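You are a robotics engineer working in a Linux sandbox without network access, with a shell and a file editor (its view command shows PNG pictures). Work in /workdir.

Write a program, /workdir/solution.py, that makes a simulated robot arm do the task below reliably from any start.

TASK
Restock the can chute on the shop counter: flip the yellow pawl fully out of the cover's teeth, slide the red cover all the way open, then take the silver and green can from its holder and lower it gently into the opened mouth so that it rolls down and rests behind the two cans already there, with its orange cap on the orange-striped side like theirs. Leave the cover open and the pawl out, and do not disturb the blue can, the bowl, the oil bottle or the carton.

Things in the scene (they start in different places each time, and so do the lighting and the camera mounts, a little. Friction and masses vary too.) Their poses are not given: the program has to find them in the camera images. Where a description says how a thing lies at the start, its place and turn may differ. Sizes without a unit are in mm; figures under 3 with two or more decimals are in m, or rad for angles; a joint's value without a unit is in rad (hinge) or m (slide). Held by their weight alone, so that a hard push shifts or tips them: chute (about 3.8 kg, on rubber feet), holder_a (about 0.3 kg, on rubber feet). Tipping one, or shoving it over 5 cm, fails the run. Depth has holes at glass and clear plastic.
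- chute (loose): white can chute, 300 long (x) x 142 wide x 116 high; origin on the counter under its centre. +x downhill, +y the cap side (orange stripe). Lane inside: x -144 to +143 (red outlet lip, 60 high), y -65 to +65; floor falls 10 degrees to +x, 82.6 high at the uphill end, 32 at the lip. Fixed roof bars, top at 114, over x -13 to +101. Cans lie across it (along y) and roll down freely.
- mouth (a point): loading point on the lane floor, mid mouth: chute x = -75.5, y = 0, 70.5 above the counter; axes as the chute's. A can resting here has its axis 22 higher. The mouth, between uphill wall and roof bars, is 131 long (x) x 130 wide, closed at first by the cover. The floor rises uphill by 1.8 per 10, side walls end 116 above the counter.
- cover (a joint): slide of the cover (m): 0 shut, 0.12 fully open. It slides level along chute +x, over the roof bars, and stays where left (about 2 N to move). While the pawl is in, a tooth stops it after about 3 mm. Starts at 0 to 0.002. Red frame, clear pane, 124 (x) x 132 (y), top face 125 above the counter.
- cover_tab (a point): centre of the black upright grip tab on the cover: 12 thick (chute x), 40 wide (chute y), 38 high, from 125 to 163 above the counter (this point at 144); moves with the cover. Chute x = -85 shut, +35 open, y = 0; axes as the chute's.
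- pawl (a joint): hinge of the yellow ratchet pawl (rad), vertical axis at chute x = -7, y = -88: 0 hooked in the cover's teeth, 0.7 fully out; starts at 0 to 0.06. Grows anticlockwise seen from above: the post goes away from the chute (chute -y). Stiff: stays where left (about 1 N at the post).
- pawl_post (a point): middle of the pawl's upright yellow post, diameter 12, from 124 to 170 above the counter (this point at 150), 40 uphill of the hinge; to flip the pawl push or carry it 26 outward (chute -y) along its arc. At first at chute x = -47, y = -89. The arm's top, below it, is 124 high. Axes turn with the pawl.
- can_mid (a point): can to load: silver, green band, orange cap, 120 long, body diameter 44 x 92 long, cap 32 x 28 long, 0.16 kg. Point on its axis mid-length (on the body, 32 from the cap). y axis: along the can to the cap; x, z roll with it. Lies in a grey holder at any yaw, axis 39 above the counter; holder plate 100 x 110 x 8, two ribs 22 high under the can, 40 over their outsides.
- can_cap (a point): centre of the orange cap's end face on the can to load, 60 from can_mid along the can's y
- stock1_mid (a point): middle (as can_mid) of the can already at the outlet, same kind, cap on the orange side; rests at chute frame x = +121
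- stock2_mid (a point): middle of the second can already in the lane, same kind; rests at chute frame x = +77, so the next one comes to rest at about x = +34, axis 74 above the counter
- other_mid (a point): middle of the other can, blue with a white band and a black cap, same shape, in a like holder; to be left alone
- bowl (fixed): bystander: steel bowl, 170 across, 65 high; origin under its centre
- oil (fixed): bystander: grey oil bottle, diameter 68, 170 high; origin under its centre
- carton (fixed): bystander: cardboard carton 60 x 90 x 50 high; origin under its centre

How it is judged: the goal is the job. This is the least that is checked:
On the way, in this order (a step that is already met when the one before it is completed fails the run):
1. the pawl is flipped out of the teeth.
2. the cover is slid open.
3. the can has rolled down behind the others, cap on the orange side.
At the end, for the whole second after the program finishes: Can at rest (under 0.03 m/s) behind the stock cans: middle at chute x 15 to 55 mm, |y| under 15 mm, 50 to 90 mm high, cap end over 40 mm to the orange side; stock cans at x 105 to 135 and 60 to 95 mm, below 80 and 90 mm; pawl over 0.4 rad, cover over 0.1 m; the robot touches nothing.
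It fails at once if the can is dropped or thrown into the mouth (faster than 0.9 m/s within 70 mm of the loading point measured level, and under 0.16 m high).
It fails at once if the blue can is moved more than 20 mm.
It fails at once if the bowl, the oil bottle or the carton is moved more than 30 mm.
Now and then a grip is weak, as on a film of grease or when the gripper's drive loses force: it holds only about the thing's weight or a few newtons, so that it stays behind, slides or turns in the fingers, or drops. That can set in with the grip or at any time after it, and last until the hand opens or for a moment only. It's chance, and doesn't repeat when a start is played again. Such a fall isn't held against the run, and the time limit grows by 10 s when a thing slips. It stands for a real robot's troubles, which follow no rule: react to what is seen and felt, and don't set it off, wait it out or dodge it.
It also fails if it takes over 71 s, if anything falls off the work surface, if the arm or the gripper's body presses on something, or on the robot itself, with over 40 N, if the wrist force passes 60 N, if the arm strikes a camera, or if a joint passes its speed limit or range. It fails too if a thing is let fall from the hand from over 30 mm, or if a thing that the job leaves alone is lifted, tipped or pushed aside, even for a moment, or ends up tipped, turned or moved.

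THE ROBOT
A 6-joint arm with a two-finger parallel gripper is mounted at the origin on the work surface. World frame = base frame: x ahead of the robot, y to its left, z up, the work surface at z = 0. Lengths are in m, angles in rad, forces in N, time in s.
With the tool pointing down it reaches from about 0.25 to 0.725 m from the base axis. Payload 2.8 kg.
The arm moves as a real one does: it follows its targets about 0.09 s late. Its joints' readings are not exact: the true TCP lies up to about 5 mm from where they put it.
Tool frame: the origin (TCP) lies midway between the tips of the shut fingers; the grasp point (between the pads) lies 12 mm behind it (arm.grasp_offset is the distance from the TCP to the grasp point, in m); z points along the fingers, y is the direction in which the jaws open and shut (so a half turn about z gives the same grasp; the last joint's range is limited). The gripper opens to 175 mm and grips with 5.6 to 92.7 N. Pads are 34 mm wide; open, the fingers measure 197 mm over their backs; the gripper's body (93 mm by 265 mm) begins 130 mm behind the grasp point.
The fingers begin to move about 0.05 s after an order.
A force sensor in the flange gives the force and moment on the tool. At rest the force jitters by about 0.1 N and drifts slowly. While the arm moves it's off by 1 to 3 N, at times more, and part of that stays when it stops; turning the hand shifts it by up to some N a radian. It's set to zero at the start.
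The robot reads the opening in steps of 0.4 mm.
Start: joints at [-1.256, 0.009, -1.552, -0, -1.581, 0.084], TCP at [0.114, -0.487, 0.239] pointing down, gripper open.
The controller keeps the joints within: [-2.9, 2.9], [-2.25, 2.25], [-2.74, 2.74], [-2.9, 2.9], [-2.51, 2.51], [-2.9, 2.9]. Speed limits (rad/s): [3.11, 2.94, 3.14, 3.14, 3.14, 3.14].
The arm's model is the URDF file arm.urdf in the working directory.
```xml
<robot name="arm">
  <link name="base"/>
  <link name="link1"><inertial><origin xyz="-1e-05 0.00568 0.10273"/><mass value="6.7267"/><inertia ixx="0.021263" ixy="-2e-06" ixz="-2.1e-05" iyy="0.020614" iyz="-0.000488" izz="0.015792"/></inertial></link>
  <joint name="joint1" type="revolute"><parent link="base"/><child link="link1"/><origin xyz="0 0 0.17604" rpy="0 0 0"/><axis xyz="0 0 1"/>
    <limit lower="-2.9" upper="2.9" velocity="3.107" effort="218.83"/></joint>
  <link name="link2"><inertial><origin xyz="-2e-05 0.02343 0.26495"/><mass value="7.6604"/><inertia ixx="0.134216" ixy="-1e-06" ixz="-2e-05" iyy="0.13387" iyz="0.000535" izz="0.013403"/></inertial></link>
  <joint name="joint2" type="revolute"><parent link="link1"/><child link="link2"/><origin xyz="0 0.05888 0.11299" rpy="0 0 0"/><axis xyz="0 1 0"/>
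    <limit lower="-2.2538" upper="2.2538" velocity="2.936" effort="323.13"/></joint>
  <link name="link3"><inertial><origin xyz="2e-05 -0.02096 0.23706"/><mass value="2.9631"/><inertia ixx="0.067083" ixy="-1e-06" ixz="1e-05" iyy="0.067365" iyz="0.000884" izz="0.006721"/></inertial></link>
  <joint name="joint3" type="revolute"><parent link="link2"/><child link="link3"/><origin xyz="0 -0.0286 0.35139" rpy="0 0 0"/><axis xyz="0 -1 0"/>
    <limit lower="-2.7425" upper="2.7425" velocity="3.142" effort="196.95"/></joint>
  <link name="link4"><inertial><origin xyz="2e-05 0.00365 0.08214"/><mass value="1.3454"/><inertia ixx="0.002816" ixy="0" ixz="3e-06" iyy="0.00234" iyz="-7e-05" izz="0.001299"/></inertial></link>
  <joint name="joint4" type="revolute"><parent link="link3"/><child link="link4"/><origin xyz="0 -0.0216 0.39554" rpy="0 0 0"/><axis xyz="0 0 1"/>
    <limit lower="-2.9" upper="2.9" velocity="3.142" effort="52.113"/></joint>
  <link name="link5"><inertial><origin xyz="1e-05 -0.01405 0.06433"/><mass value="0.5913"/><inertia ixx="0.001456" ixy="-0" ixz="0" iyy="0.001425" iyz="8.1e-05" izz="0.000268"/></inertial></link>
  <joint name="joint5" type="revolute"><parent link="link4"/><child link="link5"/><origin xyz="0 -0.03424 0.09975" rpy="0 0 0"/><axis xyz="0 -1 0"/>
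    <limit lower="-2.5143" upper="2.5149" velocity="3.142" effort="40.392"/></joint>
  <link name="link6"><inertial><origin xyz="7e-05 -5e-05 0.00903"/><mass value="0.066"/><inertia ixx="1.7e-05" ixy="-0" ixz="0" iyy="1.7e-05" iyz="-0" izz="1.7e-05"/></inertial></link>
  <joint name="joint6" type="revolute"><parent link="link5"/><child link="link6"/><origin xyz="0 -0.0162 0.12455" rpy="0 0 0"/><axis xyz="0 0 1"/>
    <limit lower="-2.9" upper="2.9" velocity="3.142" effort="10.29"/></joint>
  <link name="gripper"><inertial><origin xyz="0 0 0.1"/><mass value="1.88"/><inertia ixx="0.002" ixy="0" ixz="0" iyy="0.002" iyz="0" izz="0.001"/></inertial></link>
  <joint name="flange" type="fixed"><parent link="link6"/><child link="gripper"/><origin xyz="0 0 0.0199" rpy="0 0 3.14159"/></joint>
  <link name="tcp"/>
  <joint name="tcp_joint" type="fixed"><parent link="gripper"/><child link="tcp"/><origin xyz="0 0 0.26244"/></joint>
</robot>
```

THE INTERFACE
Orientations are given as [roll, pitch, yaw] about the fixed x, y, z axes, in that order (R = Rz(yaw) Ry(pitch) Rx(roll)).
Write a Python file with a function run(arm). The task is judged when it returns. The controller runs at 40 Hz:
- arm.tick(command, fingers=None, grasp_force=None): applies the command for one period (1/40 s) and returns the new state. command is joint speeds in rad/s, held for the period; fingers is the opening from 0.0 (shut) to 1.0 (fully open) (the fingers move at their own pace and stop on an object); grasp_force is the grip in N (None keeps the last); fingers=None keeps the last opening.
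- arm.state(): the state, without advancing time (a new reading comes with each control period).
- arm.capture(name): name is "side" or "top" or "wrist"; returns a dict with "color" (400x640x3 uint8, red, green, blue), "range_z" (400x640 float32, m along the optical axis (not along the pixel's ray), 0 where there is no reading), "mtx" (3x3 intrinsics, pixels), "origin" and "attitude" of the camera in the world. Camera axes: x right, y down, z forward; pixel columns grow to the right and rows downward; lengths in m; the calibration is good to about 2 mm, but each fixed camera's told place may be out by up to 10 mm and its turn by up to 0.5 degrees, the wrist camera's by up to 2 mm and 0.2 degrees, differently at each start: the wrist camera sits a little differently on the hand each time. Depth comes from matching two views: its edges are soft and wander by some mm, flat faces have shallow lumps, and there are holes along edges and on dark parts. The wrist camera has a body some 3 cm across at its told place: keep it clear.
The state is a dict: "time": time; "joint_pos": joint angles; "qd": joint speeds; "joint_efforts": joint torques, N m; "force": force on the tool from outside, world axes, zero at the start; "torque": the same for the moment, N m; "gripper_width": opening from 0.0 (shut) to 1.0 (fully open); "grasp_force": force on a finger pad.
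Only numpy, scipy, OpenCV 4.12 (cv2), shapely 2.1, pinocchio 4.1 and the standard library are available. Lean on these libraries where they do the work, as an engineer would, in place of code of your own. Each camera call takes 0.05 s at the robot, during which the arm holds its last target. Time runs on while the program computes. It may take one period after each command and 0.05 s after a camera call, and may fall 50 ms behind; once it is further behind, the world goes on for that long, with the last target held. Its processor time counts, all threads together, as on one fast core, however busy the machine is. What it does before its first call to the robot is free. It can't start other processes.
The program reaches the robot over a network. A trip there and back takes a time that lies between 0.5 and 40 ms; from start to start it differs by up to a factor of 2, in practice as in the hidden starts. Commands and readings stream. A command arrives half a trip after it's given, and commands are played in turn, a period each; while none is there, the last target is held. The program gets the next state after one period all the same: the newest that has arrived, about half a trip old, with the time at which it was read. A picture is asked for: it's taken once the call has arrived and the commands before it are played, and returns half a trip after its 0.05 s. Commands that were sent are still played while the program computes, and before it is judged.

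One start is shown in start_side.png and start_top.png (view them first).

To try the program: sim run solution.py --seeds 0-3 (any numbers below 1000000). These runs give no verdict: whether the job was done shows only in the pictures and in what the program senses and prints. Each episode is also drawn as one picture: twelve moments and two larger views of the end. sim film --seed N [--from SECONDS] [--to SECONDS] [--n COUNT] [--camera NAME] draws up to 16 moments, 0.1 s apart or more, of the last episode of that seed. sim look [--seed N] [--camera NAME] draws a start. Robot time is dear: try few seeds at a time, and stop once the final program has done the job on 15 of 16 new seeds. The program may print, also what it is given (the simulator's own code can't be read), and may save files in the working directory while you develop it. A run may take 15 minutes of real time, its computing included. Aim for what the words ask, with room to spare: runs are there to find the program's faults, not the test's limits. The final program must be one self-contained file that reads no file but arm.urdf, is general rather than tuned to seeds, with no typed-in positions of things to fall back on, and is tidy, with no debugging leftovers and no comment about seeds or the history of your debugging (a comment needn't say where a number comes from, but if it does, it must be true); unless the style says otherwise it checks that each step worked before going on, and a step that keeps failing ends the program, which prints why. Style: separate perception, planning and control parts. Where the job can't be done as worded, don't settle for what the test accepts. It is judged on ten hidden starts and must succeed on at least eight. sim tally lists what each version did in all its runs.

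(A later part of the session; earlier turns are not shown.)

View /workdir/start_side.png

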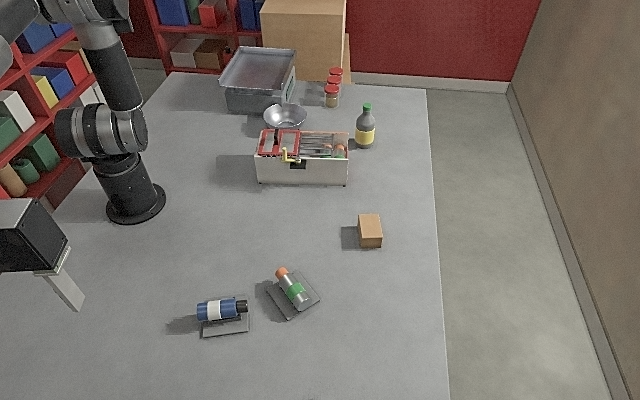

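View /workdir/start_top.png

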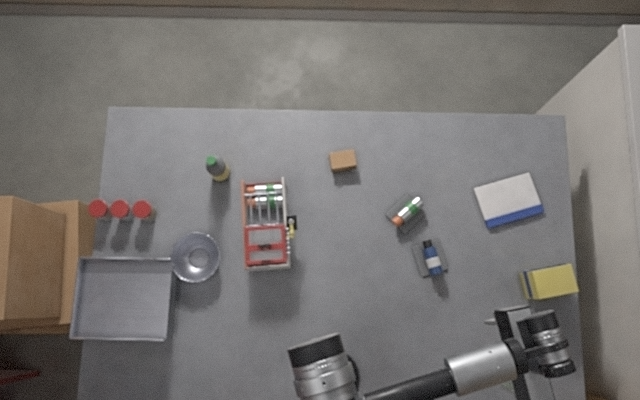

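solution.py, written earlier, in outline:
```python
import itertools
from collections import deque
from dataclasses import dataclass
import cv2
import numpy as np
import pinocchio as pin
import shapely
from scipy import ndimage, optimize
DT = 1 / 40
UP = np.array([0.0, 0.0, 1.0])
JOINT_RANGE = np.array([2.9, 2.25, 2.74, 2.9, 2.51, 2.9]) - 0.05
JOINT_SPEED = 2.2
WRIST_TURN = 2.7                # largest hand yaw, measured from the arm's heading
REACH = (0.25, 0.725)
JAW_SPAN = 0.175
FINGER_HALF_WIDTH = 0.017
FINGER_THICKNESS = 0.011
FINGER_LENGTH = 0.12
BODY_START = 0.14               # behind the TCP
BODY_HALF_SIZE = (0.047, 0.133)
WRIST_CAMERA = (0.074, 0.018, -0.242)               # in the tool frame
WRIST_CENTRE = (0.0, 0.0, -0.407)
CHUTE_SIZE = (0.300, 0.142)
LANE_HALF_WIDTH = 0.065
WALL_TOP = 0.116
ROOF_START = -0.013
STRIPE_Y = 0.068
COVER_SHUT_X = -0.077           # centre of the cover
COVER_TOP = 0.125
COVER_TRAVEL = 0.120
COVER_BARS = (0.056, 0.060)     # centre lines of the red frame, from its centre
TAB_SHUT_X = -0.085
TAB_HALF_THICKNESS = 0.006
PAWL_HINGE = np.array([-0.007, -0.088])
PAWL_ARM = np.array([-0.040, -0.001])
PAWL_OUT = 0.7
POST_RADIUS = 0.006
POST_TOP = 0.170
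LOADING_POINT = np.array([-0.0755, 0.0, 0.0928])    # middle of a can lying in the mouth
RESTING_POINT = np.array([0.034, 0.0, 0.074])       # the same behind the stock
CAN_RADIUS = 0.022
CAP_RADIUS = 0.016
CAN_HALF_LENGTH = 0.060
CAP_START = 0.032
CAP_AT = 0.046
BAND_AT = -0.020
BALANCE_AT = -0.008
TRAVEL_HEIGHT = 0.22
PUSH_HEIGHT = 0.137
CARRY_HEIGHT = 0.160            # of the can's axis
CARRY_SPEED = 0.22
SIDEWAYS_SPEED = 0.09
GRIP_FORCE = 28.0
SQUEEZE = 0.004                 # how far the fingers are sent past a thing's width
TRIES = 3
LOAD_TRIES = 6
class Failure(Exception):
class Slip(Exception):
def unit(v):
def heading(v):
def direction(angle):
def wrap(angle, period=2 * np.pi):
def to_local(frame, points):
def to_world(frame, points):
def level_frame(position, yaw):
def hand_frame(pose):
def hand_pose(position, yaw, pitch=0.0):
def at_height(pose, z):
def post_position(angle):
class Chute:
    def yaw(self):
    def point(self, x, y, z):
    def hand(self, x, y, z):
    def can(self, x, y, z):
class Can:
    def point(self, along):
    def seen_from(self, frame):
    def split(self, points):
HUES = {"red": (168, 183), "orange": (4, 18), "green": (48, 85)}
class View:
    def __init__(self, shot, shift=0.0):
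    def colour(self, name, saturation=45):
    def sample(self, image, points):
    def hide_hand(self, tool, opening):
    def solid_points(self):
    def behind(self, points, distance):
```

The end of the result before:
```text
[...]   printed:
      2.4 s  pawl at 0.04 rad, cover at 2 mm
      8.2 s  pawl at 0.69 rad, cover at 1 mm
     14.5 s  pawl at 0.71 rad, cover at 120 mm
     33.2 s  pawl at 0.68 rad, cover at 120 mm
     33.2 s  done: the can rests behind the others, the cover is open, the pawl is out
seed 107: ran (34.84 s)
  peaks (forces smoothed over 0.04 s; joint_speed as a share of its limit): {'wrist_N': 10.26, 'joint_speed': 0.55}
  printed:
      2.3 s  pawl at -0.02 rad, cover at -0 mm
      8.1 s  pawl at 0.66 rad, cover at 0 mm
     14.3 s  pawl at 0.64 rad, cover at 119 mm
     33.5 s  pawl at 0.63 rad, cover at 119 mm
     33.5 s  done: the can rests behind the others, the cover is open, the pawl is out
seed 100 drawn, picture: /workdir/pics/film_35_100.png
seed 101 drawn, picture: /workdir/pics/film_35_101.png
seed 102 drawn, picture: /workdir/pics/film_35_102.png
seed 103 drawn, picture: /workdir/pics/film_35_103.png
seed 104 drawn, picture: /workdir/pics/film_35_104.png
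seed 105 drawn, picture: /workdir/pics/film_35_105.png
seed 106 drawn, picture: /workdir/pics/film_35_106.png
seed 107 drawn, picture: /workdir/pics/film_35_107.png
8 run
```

```bash
cd /workdir; sim run solution.py --seeds 108-115 | grep -v 'cover at -\?[0-9] mm'; python3 - <<'E'
import cv2,glob,numpy as np
ims=[];ds=[]
for s in range(100,116):
    im=cv2.imread(glob.glob(f'pics/film_*_{s}.png')[0]); a=im[675:975,150:450].copy(); cv2.putText(a,str(s),(5,290),0,.7,(0,255,255),2); ims.append(cv2.resize(a,None,fx=1.5,fy=1.5))
    p,q=im[:225,:300],im[450:675,900:1200]; ds.append(np.hstack([p[:,60:],q[:,60:],np.clip(cv2.absdiff(p,q).astype(int)*3,0,255).astype('u1')[:,60:]]))
cv2.imwrite('m.png',np.vstack([np.hstack(ims[i:i+4]) for i in range(0,16,4)]))
cv2.imwrite('m2.png',np.vstack([np.hstack(ds[i:i+2]) for i in range(0,16,2)]))
E
```

View /workdir/m.png

View /workdir/m2.png

```text
seed 108: ran (34.03 s)
  peaks (forces smoothed over 0.04 s; joint_speed as a share of its limit): {'wrist_N': 11.9, 'joint_speed': 0.59}
  printed:
     14.4 s  pawl at 0.63 rad, cover at 119 mm
     32.6 s  pawl at 0.64 rad, cover at 119 mm
     32.6 s  done: the can rests behind the others, the cover is open, the pawl is out
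seed 109: ran (34.77 s)
  peaks (forces smoothed over 0.04 s; joint_speed as a share of its limit): {'wrist_N': 13.99, 'joint_speed': 0.58}
  printed:
     14.6 s  pawl at 0.65 rad, cover at 119 mm
     33.4 s  pawl at 0.65 rad, cover at 119 mm
     33.4 s  done: the can rests behind the others, the cover is open, the pawl is out
seed 110: ran (34.12 s)
  peaks (forces smoothed over 0.04 s; joint_speed as a share of its limit): {'wrist_N': 11.23, 'joint_speed': 0.58}
  printed:
     14.7 s  pawl at 0.69 rad, cover at 119 mm
     32.7 s  pawl at 0.67 rad, cover at 120 mm
     32.7 s  done: the can rests behind the others, the cover is open, the pawl is out
seed 111: ran (35.88 s)
  peaks (forces smoothed over 0.04 s; joint_speed as a share of its limit): {'wrist_N': 10.54, 'joint_speed': 0.54}
  printed:
     14.3 s  pawl at 0.67 rad, cover at 120 mm
     34.5 s  pawl at 0.64 rad, cover at 119 mm
     34.5 s  done: the can rests behind the others, the cover is open, the pawl is out
seed 112: ran (35.66 s)
  peaks (forces smoothed over 0.04 s; joint_speed as a share of its limit): {'wrist_N': 11.5, 'joint_speed': 0.54}
  printed:
     14.7 s  pawl at 0.66 rad, cover at 119 mm
     34.3 s  pawl at 0.64 rad, cover at 119 mm
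     34.3 s  done: the can rests behind the others, the cover is open, the pawl is out
seed 113: ran (33.27 s)
  peaks (forces smoothed over 0.04 s; joint_speed as a share of its limit): {'wrist_N': 10.8, 'joint_speed': 0.54}
  printed:
     14.3 s  pawl at 0.66 rad, cover at 120 mm
     31.9 s  pawl at 0.72 rad, cover at 121 mm
     31.9 s  done: the can rests behind the others, the cover is open, the pawl is out
seed 114: ran (44.43 s)
  peaks (forces smoothed over 0.04 s; joint_speed as a share of its limit): {'wrist_N': 10.45, 'joint_speed': 0.55}
  printed:
     14.3 s  pawl at 0.67 rad, cover at 119 mm
     21.4 s  poor grip (44 mm, 5 N); trying again
     43.0 s  pawl at 0.66 rad, cover at 119 mm
     43.0 s  done: the can rests behind the others, the cover is open, the pawl is out
seed 115: ran (33.68 s)
  peaks (forces smoothed over 0.04 s; joint_speed as a share of its limit): {'wrist_N': 9.95, 'joint_speed': 0.54}
  printed:
     14.4 s  pawl at 0.67 rad, cover at 120 mm
     32.3 s  pawl at 0.67 rad, cover at 120 mm
     32.3 s  done: the can rests behind the others, the cover is open, the pawl is out
seed 108 drawn, picture: /workdir/pics/film_43_108.png
seed 109 drawn, picture: /workdir/pics/film_43_109.png
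seed 110 drawn, picture: /workdir/pics/film_43_110.png
seed 111 drawn, picture: /workdir/pics/film_43_111.png
seed 112 drawn, picture: /workdir/pics/film_43_112.png
seed 113 drawn, picture: /workdir/pics/film_43_113.png
seed 114 drawn, picture: /workdir/pics/film_43_114.png
seed 115 drawn, picture: /workdir/pics/film_43_115.png
8 run
```

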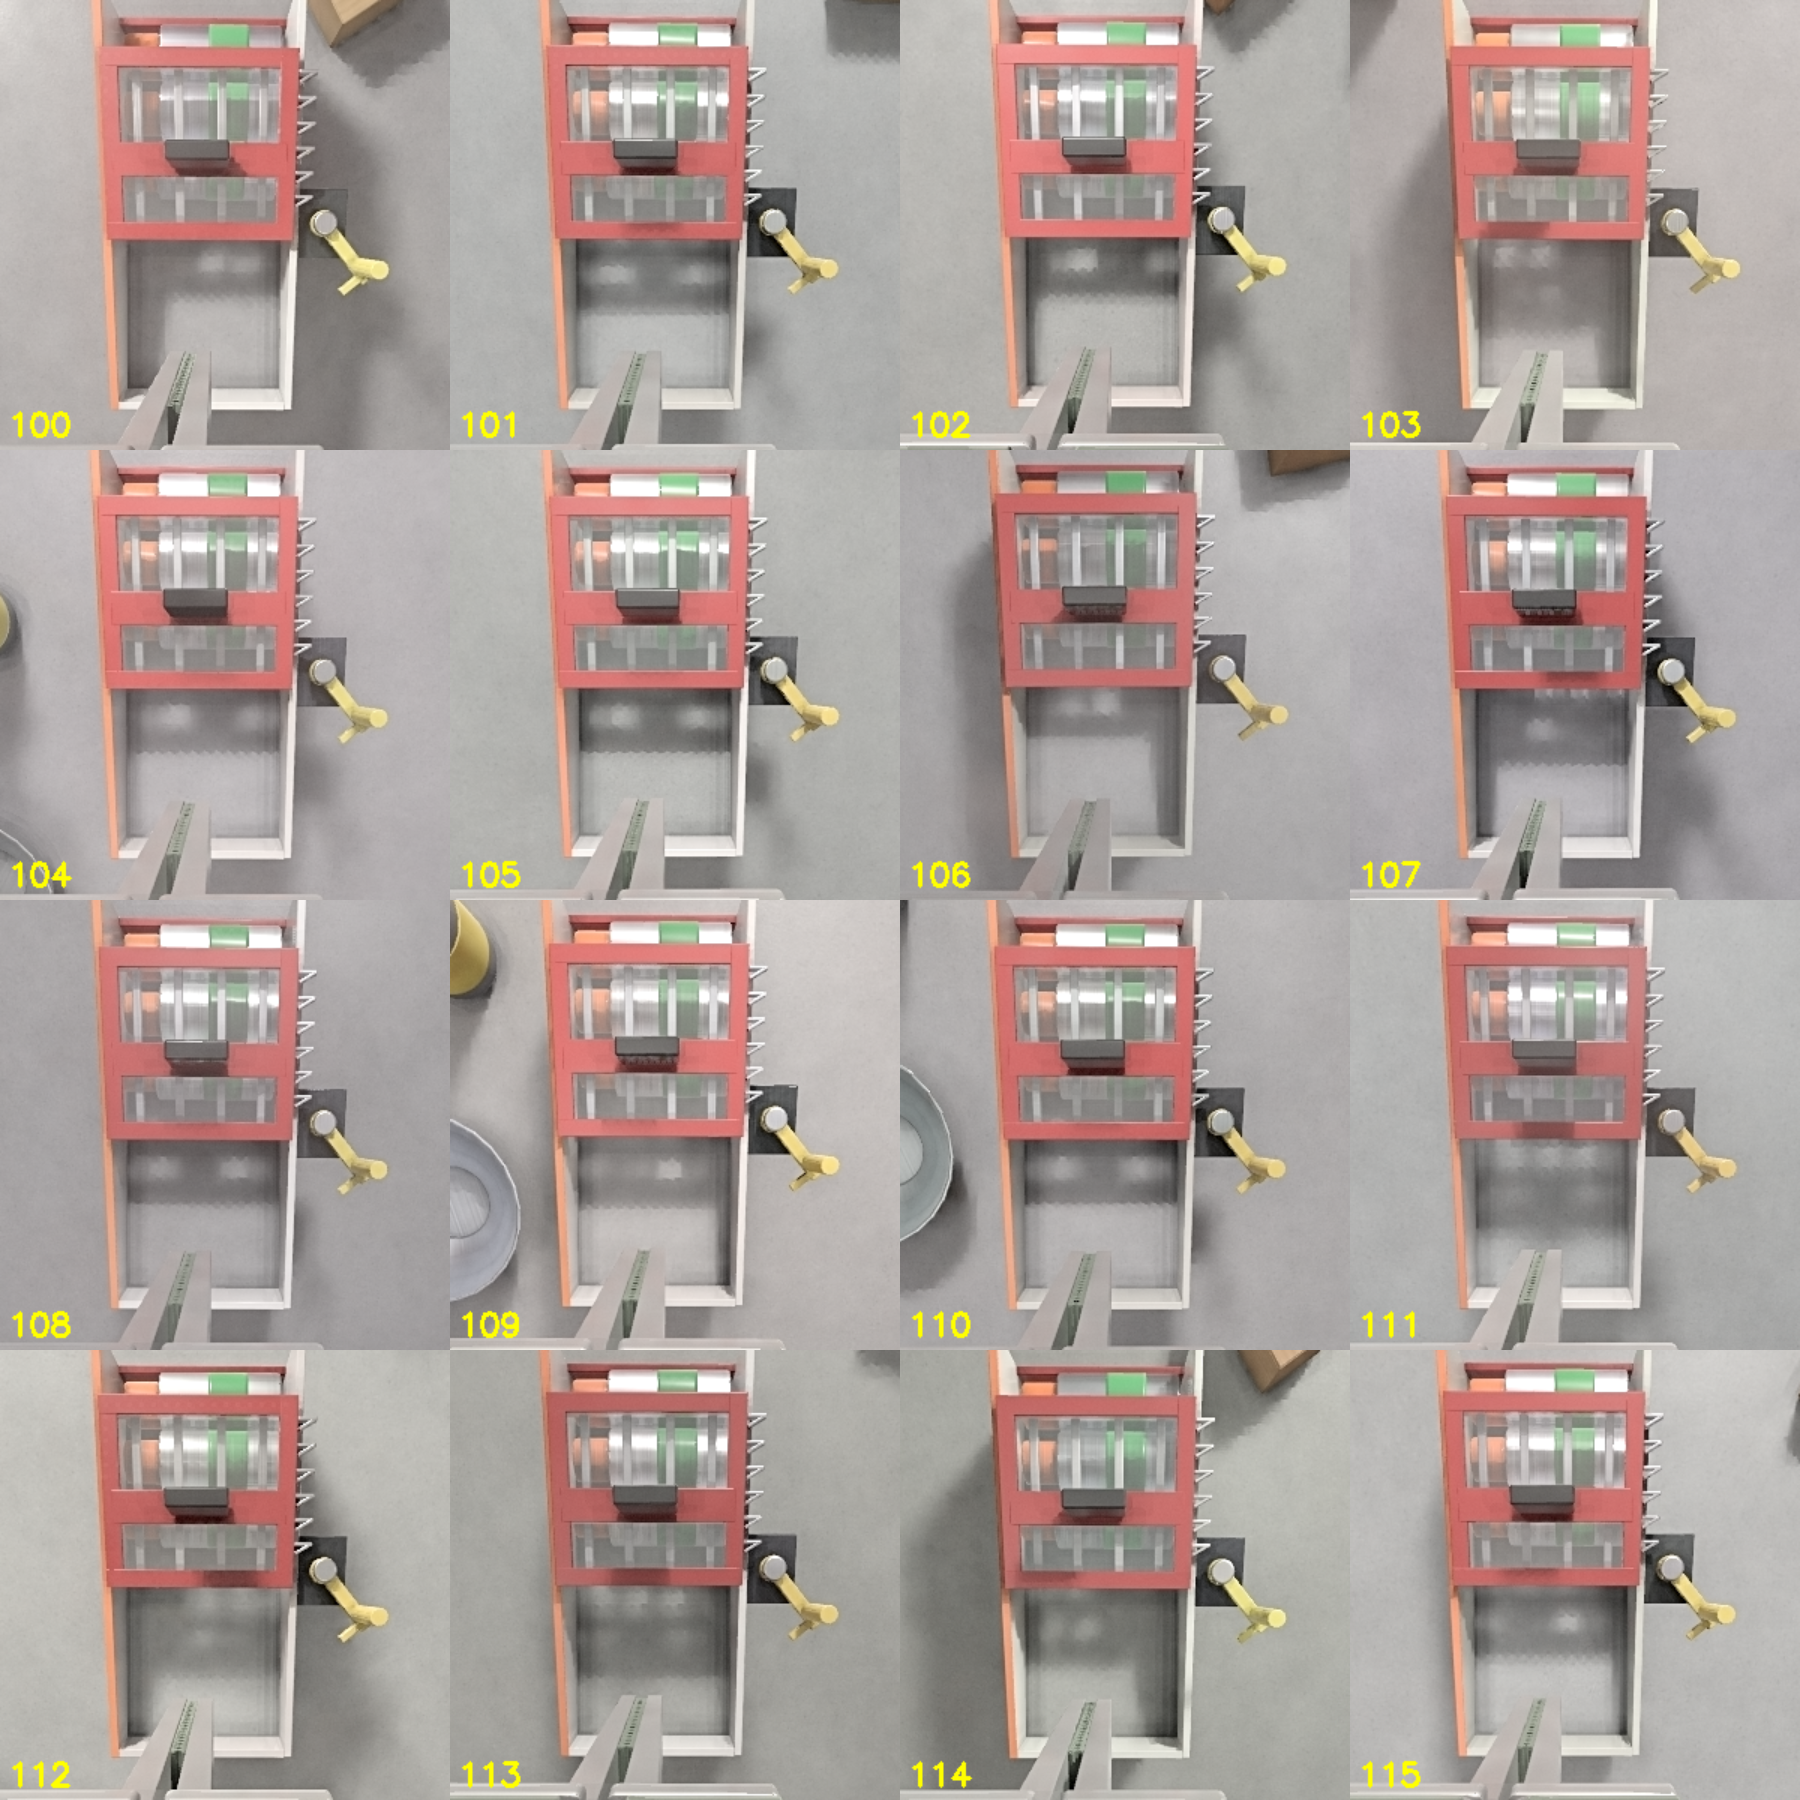

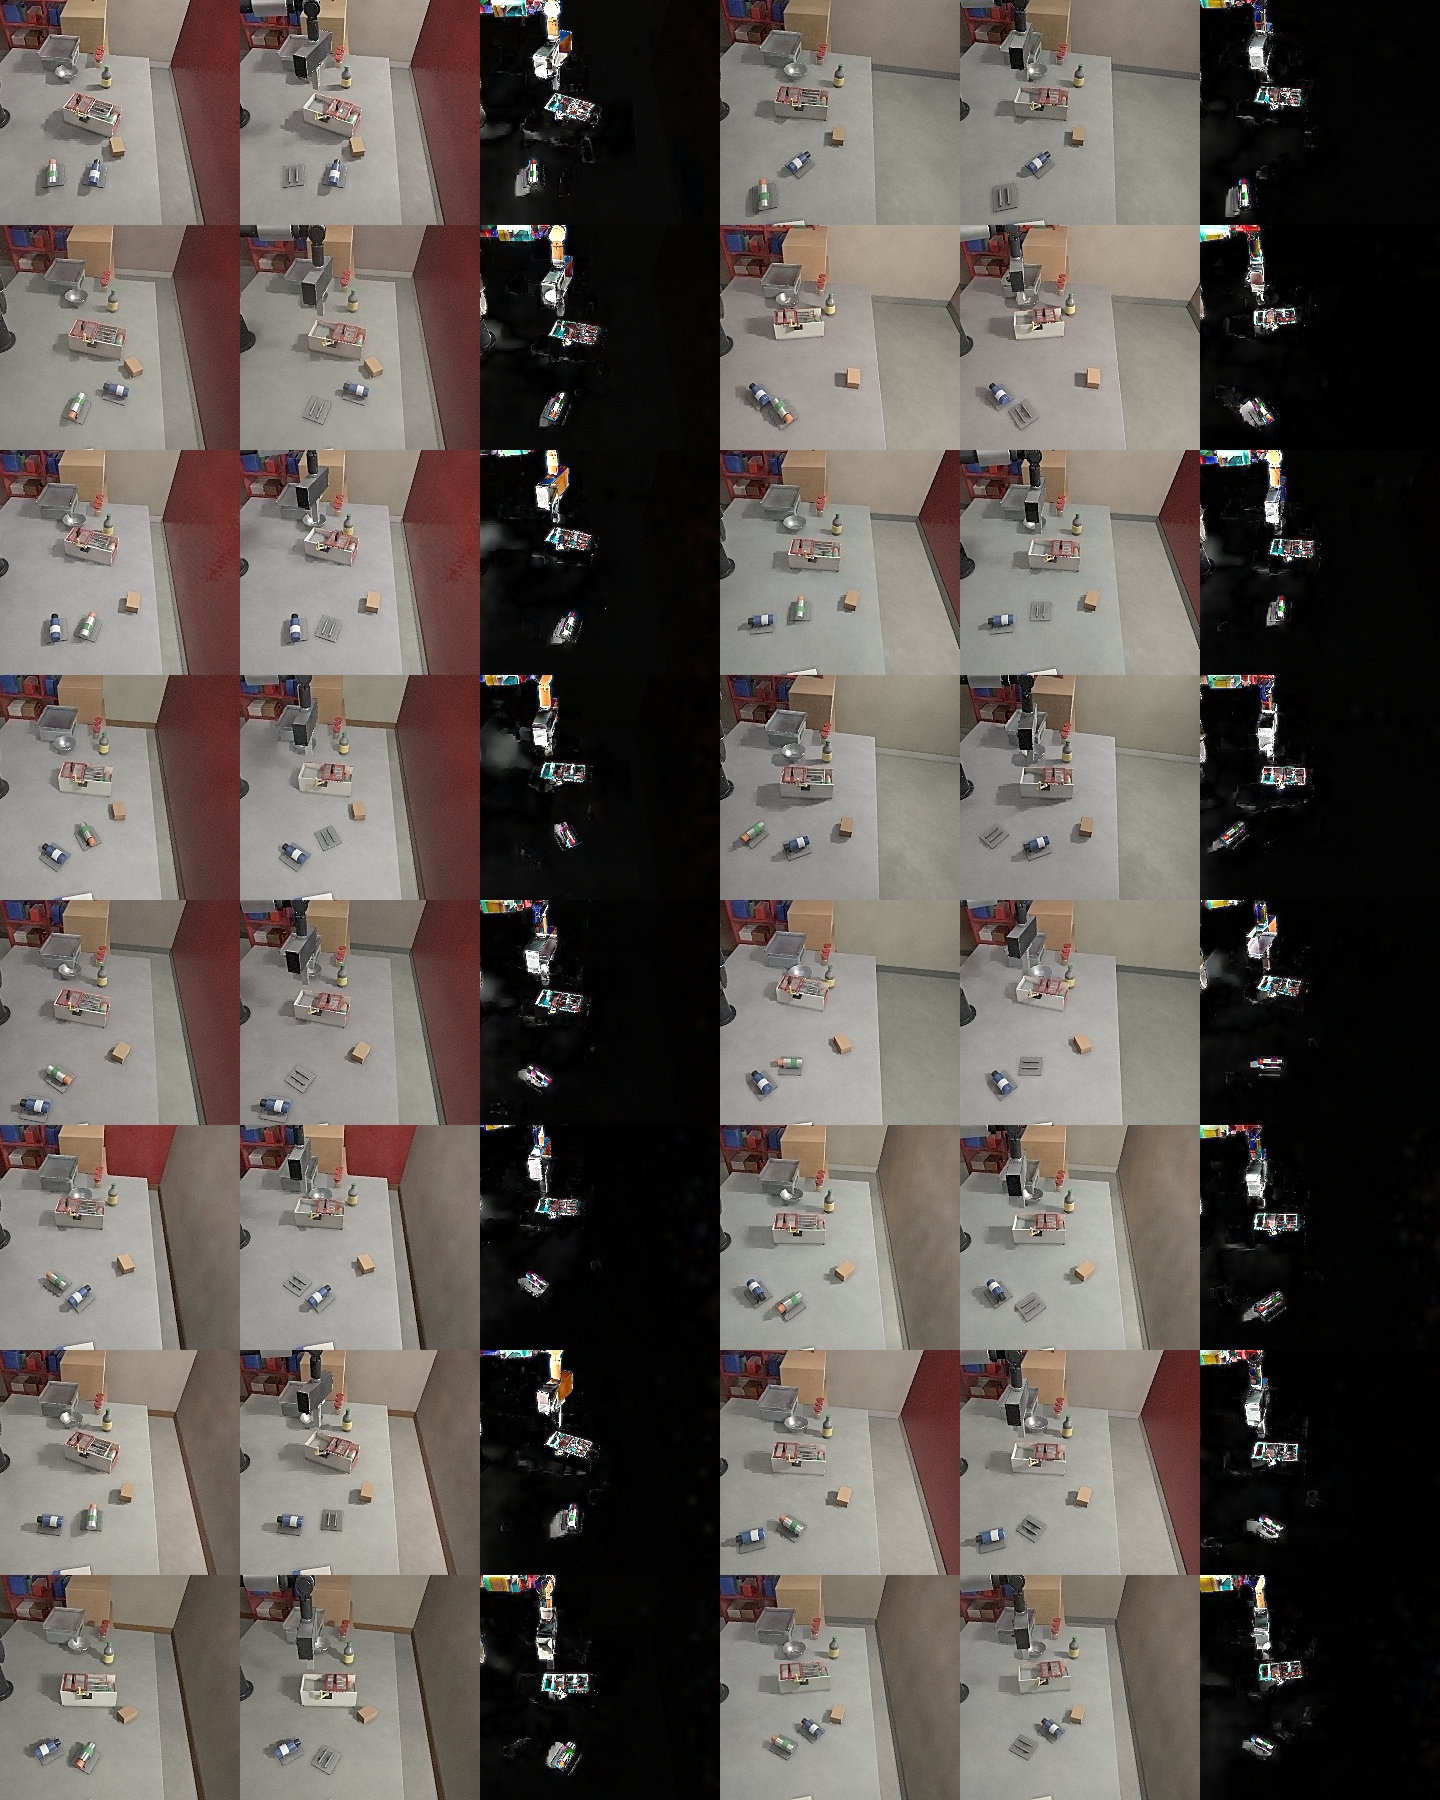

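```bash
cd /workdir; mkdir -p dev; for f in *.py; do [ $f != solution.py ] && mv $f dev/; done; mv data m.png m2.png dev/; rm -rf __pycache__; grep -n -i -E 'seed|pickle|open\(|debug|todo' solution.py | grep -v is_open; wc -l solution.py; ls; sim tally | tail -20
```

```text
1023 solution.py
arm.urdf
dev
pics
solution.py
start_side.png
start_top.png
version 1, probe0.py: 1 runs, on seeds 1; peak wrist force 0 N, highest fall 0 mm, largest shift of a thing to be left alone 0 mm
version 2, probe1.py: 2 runs, on seeds 1-2; peak wrist force 7 N, highest fall 0 mm, largest shift of a thing to be left alone 0 mm
version 3, dev.py: 2 runs, on seeds 1-2; peak wrist force 4 N, highest fall 0 mm, largest shift of a thing to be left alone 0 mm
version 4, dev.py: 2 runs, on seeds 1-2; peak wrist force 15 N, highest fall 14 mm, largest shift of a thing to be left alone 1 mm
version 5, dev.py: 6 runs, on seeds 3-8; peak wrist force 15 N, highest fall 14 mm, largest shift of a thing to be left alone 3 mm
version 6, dev.py: 4 runs, on seeds 9-12; peak wrist force 15 N, highest fall 116 mm, largest shift of a thing to be left alone 2 mm
version 7, dev.py: 4 runs, on seeds 9-10,13-14; peak wrist force 15 N, highest fall 727 mm, largest shift of a thing to be left alone 2 mm
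version 8, dev.py: 5 runs, on seeds 1,12,14-16; peak wrist force 60 N, highest fall 29 mm, largest shift of a thing to be left alone 2 mm
version 9, dev.py: 1 runs, on seeds 15; peak wrist force 16 N, highest fall 14 mm, largest shift of a thing to be left alone 1 mm
version 10, solution.py as it stands: 16 runs, on seeds 100-115; peak wrist force 14 N, highest fall 15 mm, largest shift of a thing to be left alone 4 mm
```

```bash
cd /workdir; grep -E '^(def|class) ' solution.py | sort | uniq -d; cat > dev/shift.py <<'E'
import pickle,sys
sys.dont_write_bytecode=True; sys.path.insert(0,'.')
from solution import *
np.set_printoptions(suppress=True,precision=1,linewidth=200)
K=Kinematics();ims=[]
for tag in '59797 09590 14371 65426 56802 08953 75906 69282 01701'.split():
  log,shots=pickle.load(open(f'dev/data/r{tag}.pkl','rb')); g=find_chute(View(shots[1][2])); o=[];p=[]
  for i in(5,-1):
    v=View(shots[i][2]);ch=measure_chute(v,g); p.append(ch.point(-.077+ch.slide,0,0)); y=np.arange(-.055,.015,.0002); im=v.rgb[...,1].astype('f')-v.rgb[...,0]
    r=[]
    for x,z in((.135,.077),(.077,.088)):
      pr=np.mean([v.sample(im,to_world(ch.frame,np.c_[y*0+x+d,y,y*0+z])) for d in(-.002,0,.002)],0); k=y[pr>pr.max()/2]; r.append(k[-1])
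    o.append(r)
  # holder plate's long edges across the can, before the grip and after the lift
  v=View(shots[6][2]); can=measure_can(v,find_bands(v,ch)[0]); F=level_frame([*can.mid[:2],v.counter_z],heading(can.axis)); row=[]
  for c in(shots[6][2],shots[-5][2]):
    v=View(c); X,Y=np.meshgrid(np.arange(-.09,.07,.0005),np.arange(-.07,.07,.0005))
    row.append(v.sample(v.rgb[...,1].astype('f'),to_world(F,np.c_[X.ravel(),Y.ravel(),X.ravel()*0+.009])).reshape(X.shape))
  im=np.vstack(row); im=np.clip(im*1.4,0,255); im=np.hstack(np.split(im,2)); im[[40,240]]=255; ims.append(im)
  T=np.array([to_local(F,K.forward(s['joint_pos']).translation) for c,k,s in log if s['grasp_force']>20 and shots[-5][1]['time']-1.2<s['time']<shots[-5][1]['time']])
  T-=T[0]; m=T[:,2]<.006
  print(tag,'cover shift',(p[1]-p[0])[:2]*1e3,'stock cans sideways',np.diff(o,axis=0)*1e3,'hand drift in first 6 mm of lift',abs(T[m,:2]).max(0)*1e3)
cv2.imwrite('dev/m.png',np.vstack([np.hstack(ims[i:i+3]) for i in(0,3,6)]))
E
python3 dev/shift.py
```

View /workdir/dev/m.png

```text
59797 cover shift [0. 0.] stock cans sideways [[0. 0.]] hand drift in first 6 mm of lift [0.1 1.2]
09590 cover shift [ 0.3 -0. ] stock cans sideways [[0.6 0. ]] hand drift in first 6 mm of lift [0.2 1.1]
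14371 cover shift [ 0.4 -0.2] stock cans sideways [[-0.6 -0.2]] hand drift in first 6 mm of lift [1.  0.7]
65426 cover shift [-0.   0.1] stock cans sideways [[-1.  -0.2]] hand drift in first 6 mm of lift [1.  0.4]
56802 cover shift [0.4 0. ] stock cans sideways [[-0.8 -0.4]] hand drift in first 6 mm of lift [0.9 0.6]
08953 cover shift [-0.1 -0.1] stock cans sideways [[0.  0.2]] hand drift in first 6 mm of lift [0.2 1.1]
75906 cover shift [0.2 0.1] stock cans sideways [[ 0.4 -0.2]] hand drift in first 6 mm of lift [0.4 0.8]
69282 cover shift [ 0.6 -0.1] stock cans sideways [[-0.6  0. ]] hand drift in first 6 mm of lift [0.1 1. ]
01701 cover shift [-0.3  0. ] stock cans sideways [[0.4 0.8]] hand drift in first 6 mm of lift [0.4 1.1]
[ WARN:0@1.907] global loadsave.cpp:1063 imwrite_ Unsupported depth image for selected encoder is fallbacked to CV_8U.
```

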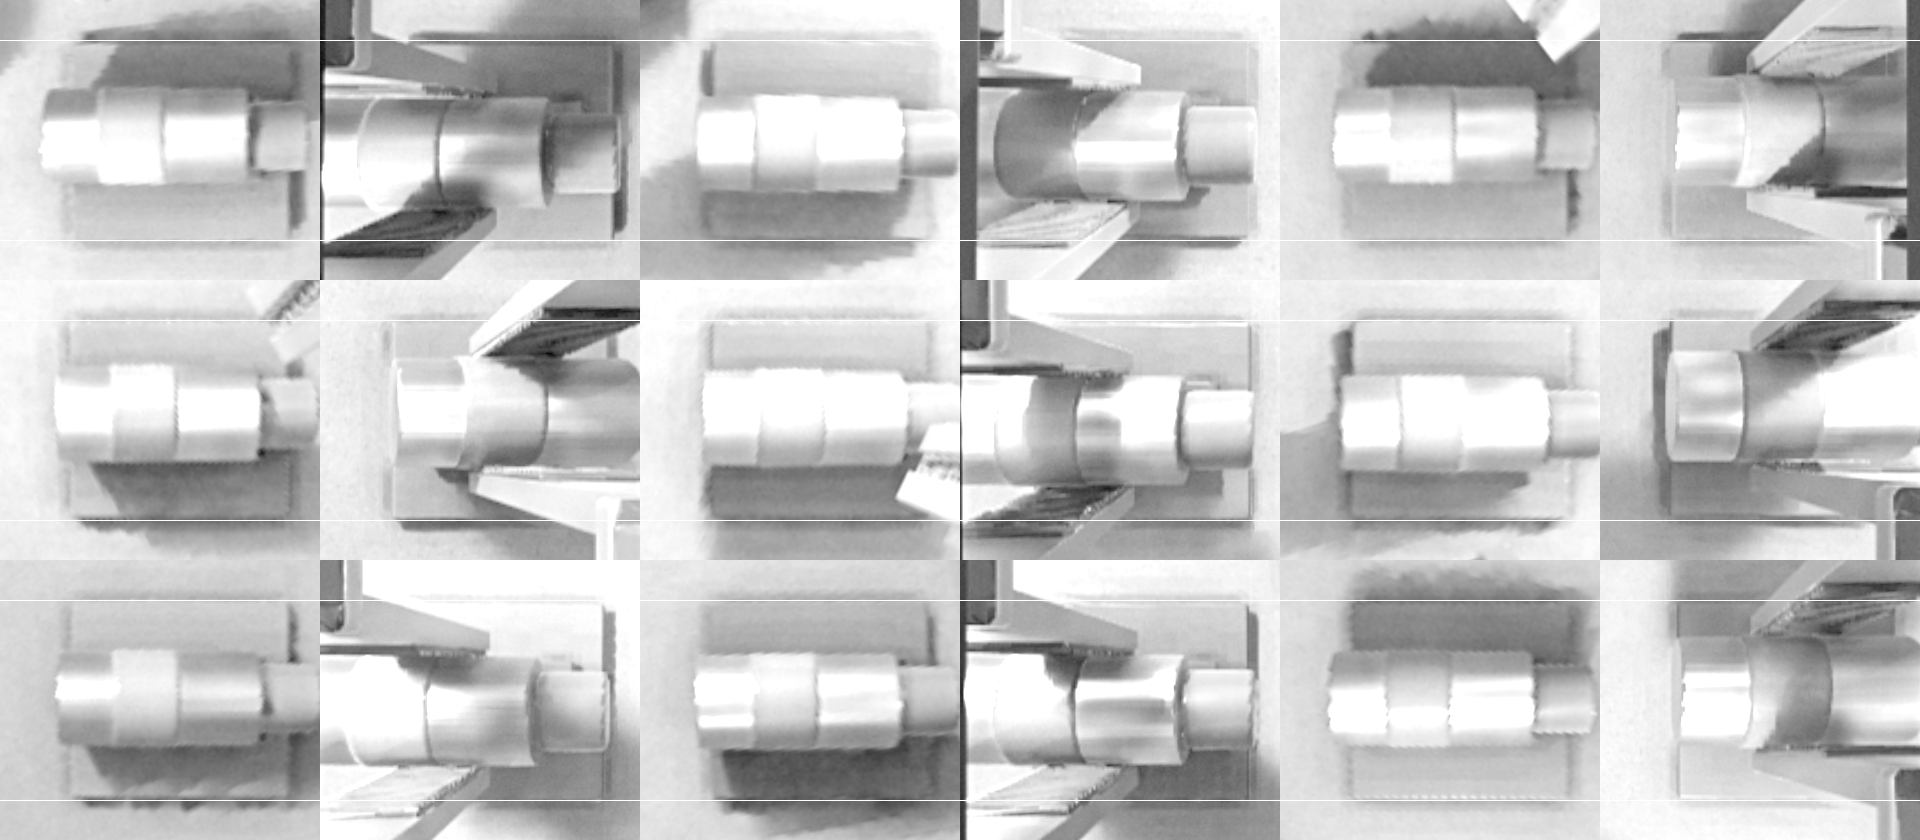

